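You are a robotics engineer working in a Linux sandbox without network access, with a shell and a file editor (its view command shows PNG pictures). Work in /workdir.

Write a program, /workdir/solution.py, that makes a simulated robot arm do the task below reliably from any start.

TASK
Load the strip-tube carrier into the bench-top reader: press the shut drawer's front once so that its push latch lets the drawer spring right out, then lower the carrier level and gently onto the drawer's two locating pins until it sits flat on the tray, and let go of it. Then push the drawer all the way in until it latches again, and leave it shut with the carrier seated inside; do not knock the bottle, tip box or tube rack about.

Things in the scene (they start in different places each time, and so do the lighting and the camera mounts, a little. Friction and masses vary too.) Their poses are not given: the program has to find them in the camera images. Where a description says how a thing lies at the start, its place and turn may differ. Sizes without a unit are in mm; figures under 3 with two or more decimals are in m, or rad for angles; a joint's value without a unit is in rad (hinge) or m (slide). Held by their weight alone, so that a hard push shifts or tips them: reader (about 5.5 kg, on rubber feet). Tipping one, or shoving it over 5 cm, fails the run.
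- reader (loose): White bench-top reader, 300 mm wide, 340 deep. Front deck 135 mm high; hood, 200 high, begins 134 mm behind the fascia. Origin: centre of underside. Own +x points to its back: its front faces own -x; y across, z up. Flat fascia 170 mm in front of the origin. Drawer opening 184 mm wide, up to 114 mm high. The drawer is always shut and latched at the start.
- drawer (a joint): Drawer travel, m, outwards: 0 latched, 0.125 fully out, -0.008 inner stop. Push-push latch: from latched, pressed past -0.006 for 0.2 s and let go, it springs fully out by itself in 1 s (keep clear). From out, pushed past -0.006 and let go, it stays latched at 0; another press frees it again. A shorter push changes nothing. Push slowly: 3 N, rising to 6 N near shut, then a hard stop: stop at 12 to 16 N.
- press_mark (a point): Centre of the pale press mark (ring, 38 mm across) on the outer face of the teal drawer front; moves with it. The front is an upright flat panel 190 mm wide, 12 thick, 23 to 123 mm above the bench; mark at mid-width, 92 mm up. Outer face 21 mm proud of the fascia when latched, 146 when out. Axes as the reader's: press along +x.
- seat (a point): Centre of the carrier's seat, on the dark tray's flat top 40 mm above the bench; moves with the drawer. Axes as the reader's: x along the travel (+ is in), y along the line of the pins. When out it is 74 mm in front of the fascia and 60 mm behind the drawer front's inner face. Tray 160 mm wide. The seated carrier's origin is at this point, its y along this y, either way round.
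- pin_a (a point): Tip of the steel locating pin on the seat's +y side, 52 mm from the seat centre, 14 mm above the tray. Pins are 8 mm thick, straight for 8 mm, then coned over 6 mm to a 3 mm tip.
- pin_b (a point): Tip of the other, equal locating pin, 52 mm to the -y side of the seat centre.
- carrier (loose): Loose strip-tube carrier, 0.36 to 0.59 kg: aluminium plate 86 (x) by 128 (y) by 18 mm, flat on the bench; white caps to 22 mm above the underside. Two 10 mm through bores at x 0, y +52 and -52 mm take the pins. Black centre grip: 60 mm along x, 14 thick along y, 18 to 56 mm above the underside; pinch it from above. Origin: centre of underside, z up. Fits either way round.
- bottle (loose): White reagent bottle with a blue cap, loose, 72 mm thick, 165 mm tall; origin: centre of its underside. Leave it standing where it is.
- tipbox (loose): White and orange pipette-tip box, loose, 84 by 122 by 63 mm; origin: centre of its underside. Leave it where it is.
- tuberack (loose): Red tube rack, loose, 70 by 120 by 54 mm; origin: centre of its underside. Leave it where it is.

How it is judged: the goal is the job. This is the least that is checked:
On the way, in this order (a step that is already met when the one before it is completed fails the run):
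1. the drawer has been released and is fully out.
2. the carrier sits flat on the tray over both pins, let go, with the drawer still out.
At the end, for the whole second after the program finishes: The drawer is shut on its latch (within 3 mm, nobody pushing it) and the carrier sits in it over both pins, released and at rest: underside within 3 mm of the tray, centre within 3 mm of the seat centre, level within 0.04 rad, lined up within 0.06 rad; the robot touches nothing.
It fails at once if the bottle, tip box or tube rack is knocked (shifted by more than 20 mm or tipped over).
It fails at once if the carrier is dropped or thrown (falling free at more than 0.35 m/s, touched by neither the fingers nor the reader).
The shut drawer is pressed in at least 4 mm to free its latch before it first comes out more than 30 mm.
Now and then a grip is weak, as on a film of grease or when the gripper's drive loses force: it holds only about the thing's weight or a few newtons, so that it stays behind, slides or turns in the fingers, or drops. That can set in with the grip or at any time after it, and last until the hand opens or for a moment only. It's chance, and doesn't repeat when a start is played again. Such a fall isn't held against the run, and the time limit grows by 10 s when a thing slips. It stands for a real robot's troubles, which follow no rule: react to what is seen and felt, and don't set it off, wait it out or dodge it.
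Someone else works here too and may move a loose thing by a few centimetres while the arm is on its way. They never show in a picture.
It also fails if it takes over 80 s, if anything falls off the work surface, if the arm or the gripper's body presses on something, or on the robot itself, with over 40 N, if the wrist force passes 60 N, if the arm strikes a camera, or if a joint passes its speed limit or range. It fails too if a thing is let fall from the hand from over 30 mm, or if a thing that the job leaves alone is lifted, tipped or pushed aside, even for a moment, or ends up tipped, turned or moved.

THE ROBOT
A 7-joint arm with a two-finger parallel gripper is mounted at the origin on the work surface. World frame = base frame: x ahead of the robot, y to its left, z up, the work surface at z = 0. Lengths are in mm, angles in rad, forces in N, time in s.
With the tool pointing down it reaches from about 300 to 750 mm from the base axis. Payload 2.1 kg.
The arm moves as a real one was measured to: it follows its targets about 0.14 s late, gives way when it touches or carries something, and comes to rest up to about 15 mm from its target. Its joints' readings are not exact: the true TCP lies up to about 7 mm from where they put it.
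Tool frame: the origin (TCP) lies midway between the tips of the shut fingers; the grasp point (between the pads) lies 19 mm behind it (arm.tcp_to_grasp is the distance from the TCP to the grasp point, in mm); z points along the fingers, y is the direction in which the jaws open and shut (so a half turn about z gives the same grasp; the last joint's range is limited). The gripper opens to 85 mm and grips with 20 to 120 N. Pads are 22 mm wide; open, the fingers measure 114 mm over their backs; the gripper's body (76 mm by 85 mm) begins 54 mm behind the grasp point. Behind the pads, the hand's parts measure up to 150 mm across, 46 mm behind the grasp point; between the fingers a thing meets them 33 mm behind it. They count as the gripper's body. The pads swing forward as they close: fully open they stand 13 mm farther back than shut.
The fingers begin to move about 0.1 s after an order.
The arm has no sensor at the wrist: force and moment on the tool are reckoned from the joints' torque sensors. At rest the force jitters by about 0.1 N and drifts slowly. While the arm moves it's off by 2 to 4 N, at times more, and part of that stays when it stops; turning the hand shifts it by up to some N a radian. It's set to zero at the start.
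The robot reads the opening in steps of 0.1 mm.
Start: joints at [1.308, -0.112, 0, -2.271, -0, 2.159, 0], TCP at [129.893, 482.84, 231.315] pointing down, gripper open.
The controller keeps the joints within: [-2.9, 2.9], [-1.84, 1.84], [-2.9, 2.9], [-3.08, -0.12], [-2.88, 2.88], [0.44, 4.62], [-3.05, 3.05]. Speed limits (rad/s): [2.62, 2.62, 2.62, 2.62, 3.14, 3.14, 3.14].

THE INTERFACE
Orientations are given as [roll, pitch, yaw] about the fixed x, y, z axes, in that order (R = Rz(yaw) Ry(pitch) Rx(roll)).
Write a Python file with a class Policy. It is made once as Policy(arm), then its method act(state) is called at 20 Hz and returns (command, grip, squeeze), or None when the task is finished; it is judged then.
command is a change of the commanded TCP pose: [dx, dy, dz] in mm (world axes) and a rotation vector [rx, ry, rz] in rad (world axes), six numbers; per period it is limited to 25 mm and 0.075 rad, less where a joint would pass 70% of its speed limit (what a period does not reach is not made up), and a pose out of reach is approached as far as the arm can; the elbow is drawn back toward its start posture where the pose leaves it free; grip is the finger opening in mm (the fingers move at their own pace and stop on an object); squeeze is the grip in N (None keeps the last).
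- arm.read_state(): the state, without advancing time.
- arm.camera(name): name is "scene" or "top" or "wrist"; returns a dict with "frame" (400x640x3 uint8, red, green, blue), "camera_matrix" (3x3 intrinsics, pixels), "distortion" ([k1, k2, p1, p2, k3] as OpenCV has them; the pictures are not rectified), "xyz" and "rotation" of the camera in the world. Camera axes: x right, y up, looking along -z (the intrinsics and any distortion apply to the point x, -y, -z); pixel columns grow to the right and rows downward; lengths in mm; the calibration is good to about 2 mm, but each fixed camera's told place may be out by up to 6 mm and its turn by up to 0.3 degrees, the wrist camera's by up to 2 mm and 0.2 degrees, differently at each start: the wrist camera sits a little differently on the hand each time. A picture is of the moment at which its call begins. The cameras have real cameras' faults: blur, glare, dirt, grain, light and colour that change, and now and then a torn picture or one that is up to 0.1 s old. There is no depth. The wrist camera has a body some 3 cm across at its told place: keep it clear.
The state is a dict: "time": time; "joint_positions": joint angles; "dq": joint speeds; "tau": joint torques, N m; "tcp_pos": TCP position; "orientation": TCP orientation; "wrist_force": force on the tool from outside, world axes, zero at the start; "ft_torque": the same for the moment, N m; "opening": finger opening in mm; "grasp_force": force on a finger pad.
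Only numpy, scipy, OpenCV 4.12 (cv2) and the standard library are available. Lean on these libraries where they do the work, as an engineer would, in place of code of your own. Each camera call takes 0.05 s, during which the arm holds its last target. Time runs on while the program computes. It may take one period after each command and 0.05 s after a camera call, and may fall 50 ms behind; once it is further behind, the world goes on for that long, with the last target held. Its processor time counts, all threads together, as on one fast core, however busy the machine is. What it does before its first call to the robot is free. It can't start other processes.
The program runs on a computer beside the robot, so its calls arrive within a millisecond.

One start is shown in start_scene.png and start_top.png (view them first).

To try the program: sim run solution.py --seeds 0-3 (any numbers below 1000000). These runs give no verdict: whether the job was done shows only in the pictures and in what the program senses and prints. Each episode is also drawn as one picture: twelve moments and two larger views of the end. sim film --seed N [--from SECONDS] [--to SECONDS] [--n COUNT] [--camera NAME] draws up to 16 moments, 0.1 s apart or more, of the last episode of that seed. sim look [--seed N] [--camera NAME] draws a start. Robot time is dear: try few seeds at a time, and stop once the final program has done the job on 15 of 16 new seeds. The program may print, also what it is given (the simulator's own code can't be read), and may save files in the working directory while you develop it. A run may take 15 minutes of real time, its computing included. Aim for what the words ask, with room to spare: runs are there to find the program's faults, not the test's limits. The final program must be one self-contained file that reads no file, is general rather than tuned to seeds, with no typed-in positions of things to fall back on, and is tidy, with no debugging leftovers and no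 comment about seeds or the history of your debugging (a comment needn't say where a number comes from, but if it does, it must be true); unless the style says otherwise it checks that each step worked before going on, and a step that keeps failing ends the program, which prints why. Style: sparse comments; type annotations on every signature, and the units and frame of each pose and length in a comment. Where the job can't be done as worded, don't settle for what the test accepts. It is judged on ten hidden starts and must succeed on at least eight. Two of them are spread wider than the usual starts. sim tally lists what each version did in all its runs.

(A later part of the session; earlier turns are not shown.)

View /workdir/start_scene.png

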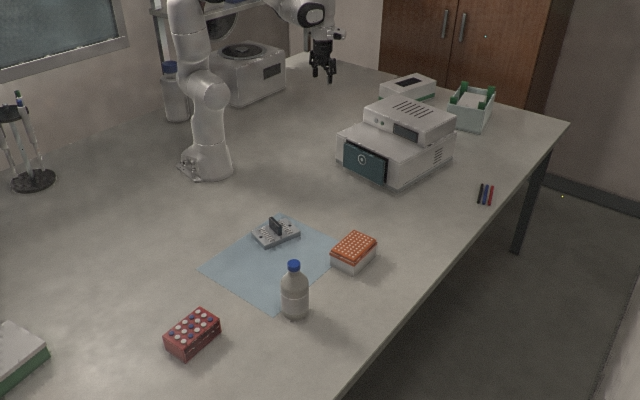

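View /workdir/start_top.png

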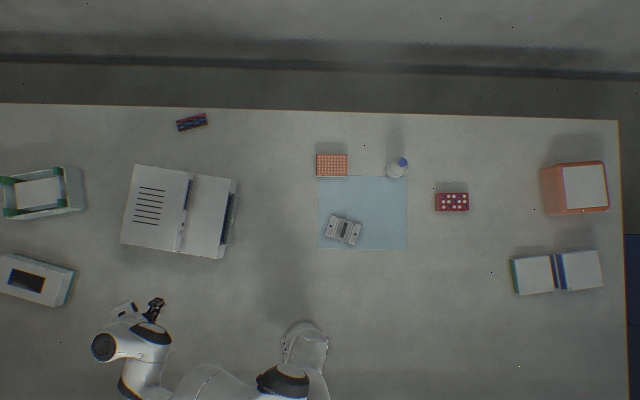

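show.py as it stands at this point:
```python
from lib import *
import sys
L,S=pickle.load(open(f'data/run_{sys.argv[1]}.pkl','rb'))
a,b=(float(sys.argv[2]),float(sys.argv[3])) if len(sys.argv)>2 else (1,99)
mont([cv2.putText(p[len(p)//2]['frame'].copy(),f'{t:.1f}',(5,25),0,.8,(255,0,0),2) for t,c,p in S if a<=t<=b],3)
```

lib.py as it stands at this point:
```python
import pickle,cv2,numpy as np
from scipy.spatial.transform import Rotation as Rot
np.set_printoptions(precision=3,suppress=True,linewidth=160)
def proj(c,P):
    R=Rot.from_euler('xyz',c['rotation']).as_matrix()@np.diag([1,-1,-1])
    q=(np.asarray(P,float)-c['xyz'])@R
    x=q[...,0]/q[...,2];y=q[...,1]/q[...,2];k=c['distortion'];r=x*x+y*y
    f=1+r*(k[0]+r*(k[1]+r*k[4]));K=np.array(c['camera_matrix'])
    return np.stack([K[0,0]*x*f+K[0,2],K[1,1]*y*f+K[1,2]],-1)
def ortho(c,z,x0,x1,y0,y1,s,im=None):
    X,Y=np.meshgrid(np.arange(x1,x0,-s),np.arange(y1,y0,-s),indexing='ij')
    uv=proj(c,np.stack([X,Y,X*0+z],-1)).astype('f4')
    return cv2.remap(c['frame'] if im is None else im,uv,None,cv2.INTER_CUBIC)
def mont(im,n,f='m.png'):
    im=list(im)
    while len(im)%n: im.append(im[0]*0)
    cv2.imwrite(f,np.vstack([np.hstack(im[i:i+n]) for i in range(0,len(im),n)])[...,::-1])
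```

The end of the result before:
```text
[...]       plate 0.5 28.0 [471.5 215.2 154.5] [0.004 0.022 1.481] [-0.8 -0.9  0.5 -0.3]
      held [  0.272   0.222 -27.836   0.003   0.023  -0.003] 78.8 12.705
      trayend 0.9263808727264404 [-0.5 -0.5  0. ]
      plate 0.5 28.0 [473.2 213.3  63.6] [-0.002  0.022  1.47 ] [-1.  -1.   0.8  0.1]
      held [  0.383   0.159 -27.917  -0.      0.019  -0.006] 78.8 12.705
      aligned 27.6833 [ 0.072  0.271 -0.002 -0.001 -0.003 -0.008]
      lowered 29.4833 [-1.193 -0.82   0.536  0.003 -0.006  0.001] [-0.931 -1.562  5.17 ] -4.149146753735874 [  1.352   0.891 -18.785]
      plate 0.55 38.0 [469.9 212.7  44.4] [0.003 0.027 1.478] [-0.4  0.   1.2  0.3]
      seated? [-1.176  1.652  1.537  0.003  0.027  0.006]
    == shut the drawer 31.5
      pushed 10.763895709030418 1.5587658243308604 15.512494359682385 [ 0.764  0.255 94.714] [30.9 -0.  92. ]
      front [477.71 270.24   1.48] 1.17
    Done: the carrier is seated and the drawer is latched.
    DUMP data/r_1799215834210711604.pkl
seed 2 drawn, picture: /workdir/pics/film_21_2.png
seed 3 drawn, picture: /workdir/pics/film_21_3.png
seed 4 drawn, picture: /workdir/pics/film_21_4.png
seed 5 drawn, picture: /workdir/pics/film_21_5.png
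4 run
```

```bash
cd /workdir; python3 show.py 0 26 99; cp m.png m2.png; python3 -c "
from lib import *
L,S=pickle.load(open('data/run_0.pkl','rb'))
mont([cv2.resize(S[k][2][1]['frame'][100:380,120:460],None,fx=2.7,fy=2.7,interpolation=cv2.INTER_CUBIC) for k in(-3,-2,-1)],2)
for sd,a,b in((0,36.5,43),(2,22.5,29)):
  L,S=pickle.load(open(f'data/run_{sd}.pkl','rb'))
  for st,h,g,tr in L[::3]:
    if a<st['time']<b: print(round(st['time'],2),(h-g)[:3,3].round(1),h[2,3].round(1),tr[:3].round(1),st['wrist_force'].round(1),round(st['opening']))
"
```

View /workdir/m.png

```text
36.54 [ 3.6  0.6 29.8] 176.2 [6.3 0.  9.4] [-0.4  0.4 -1.2] 13
36.69 [ 3.6 -1.  30.6] 159.0 [6.  0.1 8.7] [-1.1  1.  -2.6] 13
36.84 [ 2.4 -2.2 27. ] 137.7 [5.7 0.4 8.4] [ 0.7  0.6 -2.2] 13
36.99 [ 1.7 -2.1 19.2] 117.9 [5.5 0.6 8.1] [-0.6  0.  -4.3] 13
37.14 [ 1.1 -2.2  8.4] 102.9 [5.2 1.  7.9] [-0.5 -0.5 -2. ] 13
37.29 [ 1.1 -2.1  0.9] 95.3 [4.8 1.8 7.7] [-0.6 -0.9 -2.9] 13
37.44 [ 1.6 -1.2 -0. ] 94.5 [4.  2.6 7.7] [-0.3 -1.4 -2.7] 13
37.59 [2.3 0.1 0.2] 94.7 [2.9 2.8 7.5] [-0.4 -1.6 -3.1] 13
37.74 [ 2.   0.7 -0.2] 94.3 [1.9 2.4 7.6] [-0.9 -2.  -2.3] 13
38.04 [ 0.3 -1.  -2. ] 93.1 [1.3 2.2 7.9] [-0.9 -0.9 -3. ] 13
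38.19 [-0.7 -0.3 -2.3] 92.7 [1.3 2.3 8.4] [ 0.3 -2.1 -3.4] 13
38.34 [-1.6  4.3 -2.6] 92.5 [1.7 1.6 9.1] [ 1.4 -0.5 -4. ] 13
38.49 [-2.7  3.8 -2.8] 92.2 [ 2.9 -0.2 10.4] [ 1.   0.  -4.1] 13
38.64 [-2.9  0.9 -2. ] 93.0 [ 4.2 -1.1 11.5] [-0.5  1.5 -5.4] 13
38.79 [-1.7 -0.8  0.1] 95.1 [ 5.3 -0.9 11.9] [-0.5  0.4 -5.8] 13
38.94 [-0.5 -0.6  1.9] 96.9 [ 5.8 -0.4 11.2] [ 0.   1.3 -6. ] 13
39.09 [-0.1  0.2  2.5] 97.5 [ 6.  -0.4 10. ] [-1.   1.8 -5. ] 13
39.24 [-0.3  0.6  2.4] 97.5 [ 6.2 -0.7  8.8] [-1.2  1.7 -5.1] 13
39.39 [-0.4  0.2  2.3] 97.3 [ 6.4 -1.   7.7] [-0.9  2.1 -4.8] 13
39.54 [-0.7 -0.4  1.6] 96.6 [ 6.8 -0.8  6.7] [-0.6  2.  -4.3] 13
39.69 [-1.2 -0.7  0.5] 95.5 [ 7.4 -0.4  6.2] [-0.8  2.2 -3.3] 13
39.84 [-1.5 -0.4 -0.3] 94.7 [ 8.3 -0.1  6.2] [-0.5  2.2 -3. ] 13
39.99 [-1.2 -0.1  0.9] 94.7 [9.  0.1 6.4] [-0.3  2.  -3.4] 13
40.14 [-0.8  0.   4.6] 94.6 [9.6 0.1 6.4] [-0.8  1.7 -3.6] 13
40.29 [ 0.1 -0.   6.4] 92.6 [9.8 0.1 6.4] [-1.1  1.2 -2.7] 13
40.44 [ 0.8 -0.1  6.3] 88.8 [9.4 0.2 6.4] [-1.6  2.1 -2.1] 13
40.59 [ 1.1 -0.1  5.7] 84.5 [9.1 0.2 6.4] [-0.3  2.  -2.7] 13
40.74 [1.3 0.1 5.6] 80.6 [9.1 0.2 6.4] [-1.4  1.7 -2.1] 13
40.89 [1.1 0.3 5.7] 77.0 [9.1 0.2 6.4] [-2.4  2.  -2. ] 13
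41.04 [1.1 0.4 5.9] 73.4 [9.1 0.2 6.4] [-2.1  1.3 -2.1] 13
41.19 [1.2 0.5 8.1] 71.9 [9.1 0.2 6.4] [-5.8  1.   5.9] 13
41.34 [ 1.2  0.5 11.9] 71.9 [9.1 0.2 6.4] [-5.9  0.9  6.2] 13
41.49 [ 1.2  0.5 15.6] 71.9 [9.1 0.2 6.4] [-6.3  0.9  6.4] 13
41.64 [ 1.2  0.4 15.5] 71.8 [9.1 0.2 6.4] [-7.5  0.9  9. ] 13
41.79 [ 0. -0.  0.] 71.8 [ 9.1  0.2 -0.6] [-7.6  0.8  9.1] 13
41.94 [1.9 0.3 0.1] 71.9 [ 8.4  0.  -0.6] [-0.7  0.4  0.3] 33
42.09 [ 2.1 -0.1 -2. ] 71.9 [ 7.3 -0.  -0.7] [-0.8  0.5 -0.3] 56
42.24 [  2.6  -1.2 -21. ] 72.2 [ 6.5 -0.  -0.8] [-1.   0.3 -1. ] 77
42.39 [  4.8  -2.2 -48.2] 77.6 [ 6.1 -0.  -0.5] [-1.2  0.4 -2.8] 85
42.54 [  8.4  -1.9 -45.6] 100.1 [ 5.7 -0.  -0.1] [-1.5  0.3 -1.2] 85
42.69 [ 10.9  -0.9 -18.2] 130.2 [5.2 0.  0.5] [ 0.7  0.2 -1.6] 85
42.84 [10.3 -0.5 -2.3] 146.1 [3.5 0.2 1.5] [-0.4  1.1  1. ] 85
42.99 [ 9.2 -0.5 -0.8] 147.6 [0.6 0.5 1.9] [-0.1  0.9 -1. ] 85
22.61 [-6.   0.6 28.3] 133.9 [-0.4  3.6 11. ] [-0.2 -1.7 -5. ] 13
22.76 [-5.8  1.6 19. ] 114.7 [ 0.3  3.4 10.5] [-0.2 -1.6 -3.4] 13
22.91 [-5.4  2.   7.2] 100.6 [1.2 2.9 9.9] [ 0.5 -0.3 -3.5] 13
23.06 [-5.4  1.5  0.6] 93.9 [2.9 2.2 9.4] [-0.4 -0.2 -3. ] 13
23.21 [-4.8  0.6  0. ] 93.4 [4.9 1.7 9.4] [-0.6 -0.1 -2.7] 13
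23.36 [-4.1 -0.3  0.1] 93.5 [6.7 1.7 9.3] [-1.2  0.7 -3.4] 13
23.51 [-3.2 -0.6  0.7] 94.0 [8.3 2.1 9. ] [-1.8 -0.6 -3.3] 13
23.66 [-1.6 -0.3  1.6] 94.9 [9.4 2.4 8.3] [-1.6 -0.3 -4.4] 13
23.81 [-0.1  0.2  1.5] 94.8 [9.7 2.3 7.4] [-2.3 -1.2 -3.5] 13
24.11 [ 1.3  0.  -0.5] 92.5 [9.3 2.1 7.2] [-0.8 -0.2 -2.5] 13
24.26 [ 1.4  0.1 -1. ] 92.0 [8.5 1.9 7.9] [-0.1 -0.2 -2.6] 13
24.41 [ 1.2  0.1 -1. ] 91.9 [7.7 1.8 8.5] [-0.1 -0.6 -2.6] 13
24.56 [ 0.9  0.  -1. ] 92.0 [7.1 1.7 9.1] [ 0.3 -0.6 -2.6] 13
24.71 [ 0.8 -0.1 -0.9] 92.0 [6.6 1.7 9.7] [ 0.3 -0.9 -2.7] 13
24.86 [ 0.7 -0.2 -1. ] 92.0 [ 6.1  1.8 10.3] [ 0.3 -0.9 -2.5] 13
25.01 [ 0.7 -0.2 -1. ] 92.0 [ 5.7  2.  10.9] [ 0.4 -1.  -2.6] 13
25.16 [ 0.7 -0.2 -1. ] 92.0 [ 5.2  2.1 11.6] [ 0.4 -0.9 -2.8] 13
25.31 [ 0.7 -0.2 -1. ] 92.0 [ 4.8  2.2 12.2] [ 0.4 -0.9 -3. ] 13
25.46 [ 0.7 -0.2 -1. ] 92.0 [ 4.3  2.4 12.8] [ 0.2 -0.9 -2.9] 13
25.61 [ 0.7 -0.3 -1. ] 91.9 [ 3.8  2.6 13.4] [ 0.2 -0.9 -2.8] 13
25.76 [ 0.7 -0.3 -1. ] 92.0 [ 3.4  2.8 14. ] [ 0.3 -1.  -2.9] 13
25.91 [ 0.7 -0.4 -1. ] 92.0 [ 2.9  3.1 14.7] [ 0.4 -1.  -2.9] 13
26.06 [ 0.7 -0.4  0.2] 91.9 [ 2.4  3.3 15.1] [ 0.5 -0.9 -2.8] 13
26.21 [ 0.7 -0.4  4. ] 92.0 [ 1.9  3.6 15.1] [ 0.5 -1.1 -2.8] 13
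26.36 [ 0.7 -0.4  7.7] 91.9 [ 1.5  3.8 15.1] [ 0.4 -1.1 -2.9] 13
26.51 [ 0.6 -0.2 11.4] 91.9 [ 1.2  4.  15.1] [ 0.6 -1.4 -3.2] 13
26.66 [-0.6 -0.2 13.9] 90.7 [ 1.1  4.  15.1] [-0.2 -2.5 -3.3] 13
26.81 [-1.4 -0.1 14.7] 87.7 [ 1.1  4.  15.1] [-0.3 -2.1 -2.4] 13
26.96 [-1.7 -0.2 14.5] 83.7 [ 1.1  4.  15.1] [-0.2 -1.4 -3. ] 13
27.11 [-1.4 -0.1 14.2] 79.7 [ 1.1  4.  15.1] [-0.2 -1.4 -3.1] 13
27.26 [-0.8 -0.2 14.6] 76.3 [ 1.1  4.  15.1] [-0.1 -1.3 -3.2] 13
27.41 [-0.7 -0.1 14.6] 72.6 [ 1.1  4.  15.1] [-0.3 -1.8 -2.8] 13
27.56 [ 0.3  0.2 17.1] 71.4 [ 1.1  4.  15.1] [-1.3 -2.4  0.7] 13
27.71 [ 0.4  0.2 18.2] 71.2 [ 1.1  4.  15.1] [-2.1 -2.3  3.7] 13
27.86 [-0. -0. -0.] 71.2 [1.1 4.  8.1] [-2.1 -2.3  3.9] 13
28.01 [0.4 0.3 0.3] 71.5 [1.  3.9 8. ] [ 0.2 -1.   1. ] 26
28.16 [0.6 0.5 0.3] 71.5 [0.6 3.6 7.7] [ 0.3 -0.8  0.6] 48
28.31 [  0.5  -0.2 -12.4] 71.6 [0.2 3.3 7.5] [ 0.1 -0.9  0.1] 70
28.46 [  1.4  -1.3 -37.9] 76.4 [-0.   3.2  7.5] [ 1.2 -1.3 -2.5] 85
28.61 [  2.7  -1.7 -43.4] 97.3 [-0.2  3.2  7.7] [-0.3 -0.3 -2.8] 85
28.76 [  5.3  -0.4 -18. ] 129.9 [-0.5  3.2  8. ] [ 0.2 -0.1 -0.3] 85
28.91 [5.1 0.4 3.2] 151.1 [-1.3  3.1  7.7] [-0.5  0.3 -0.1] 85
```

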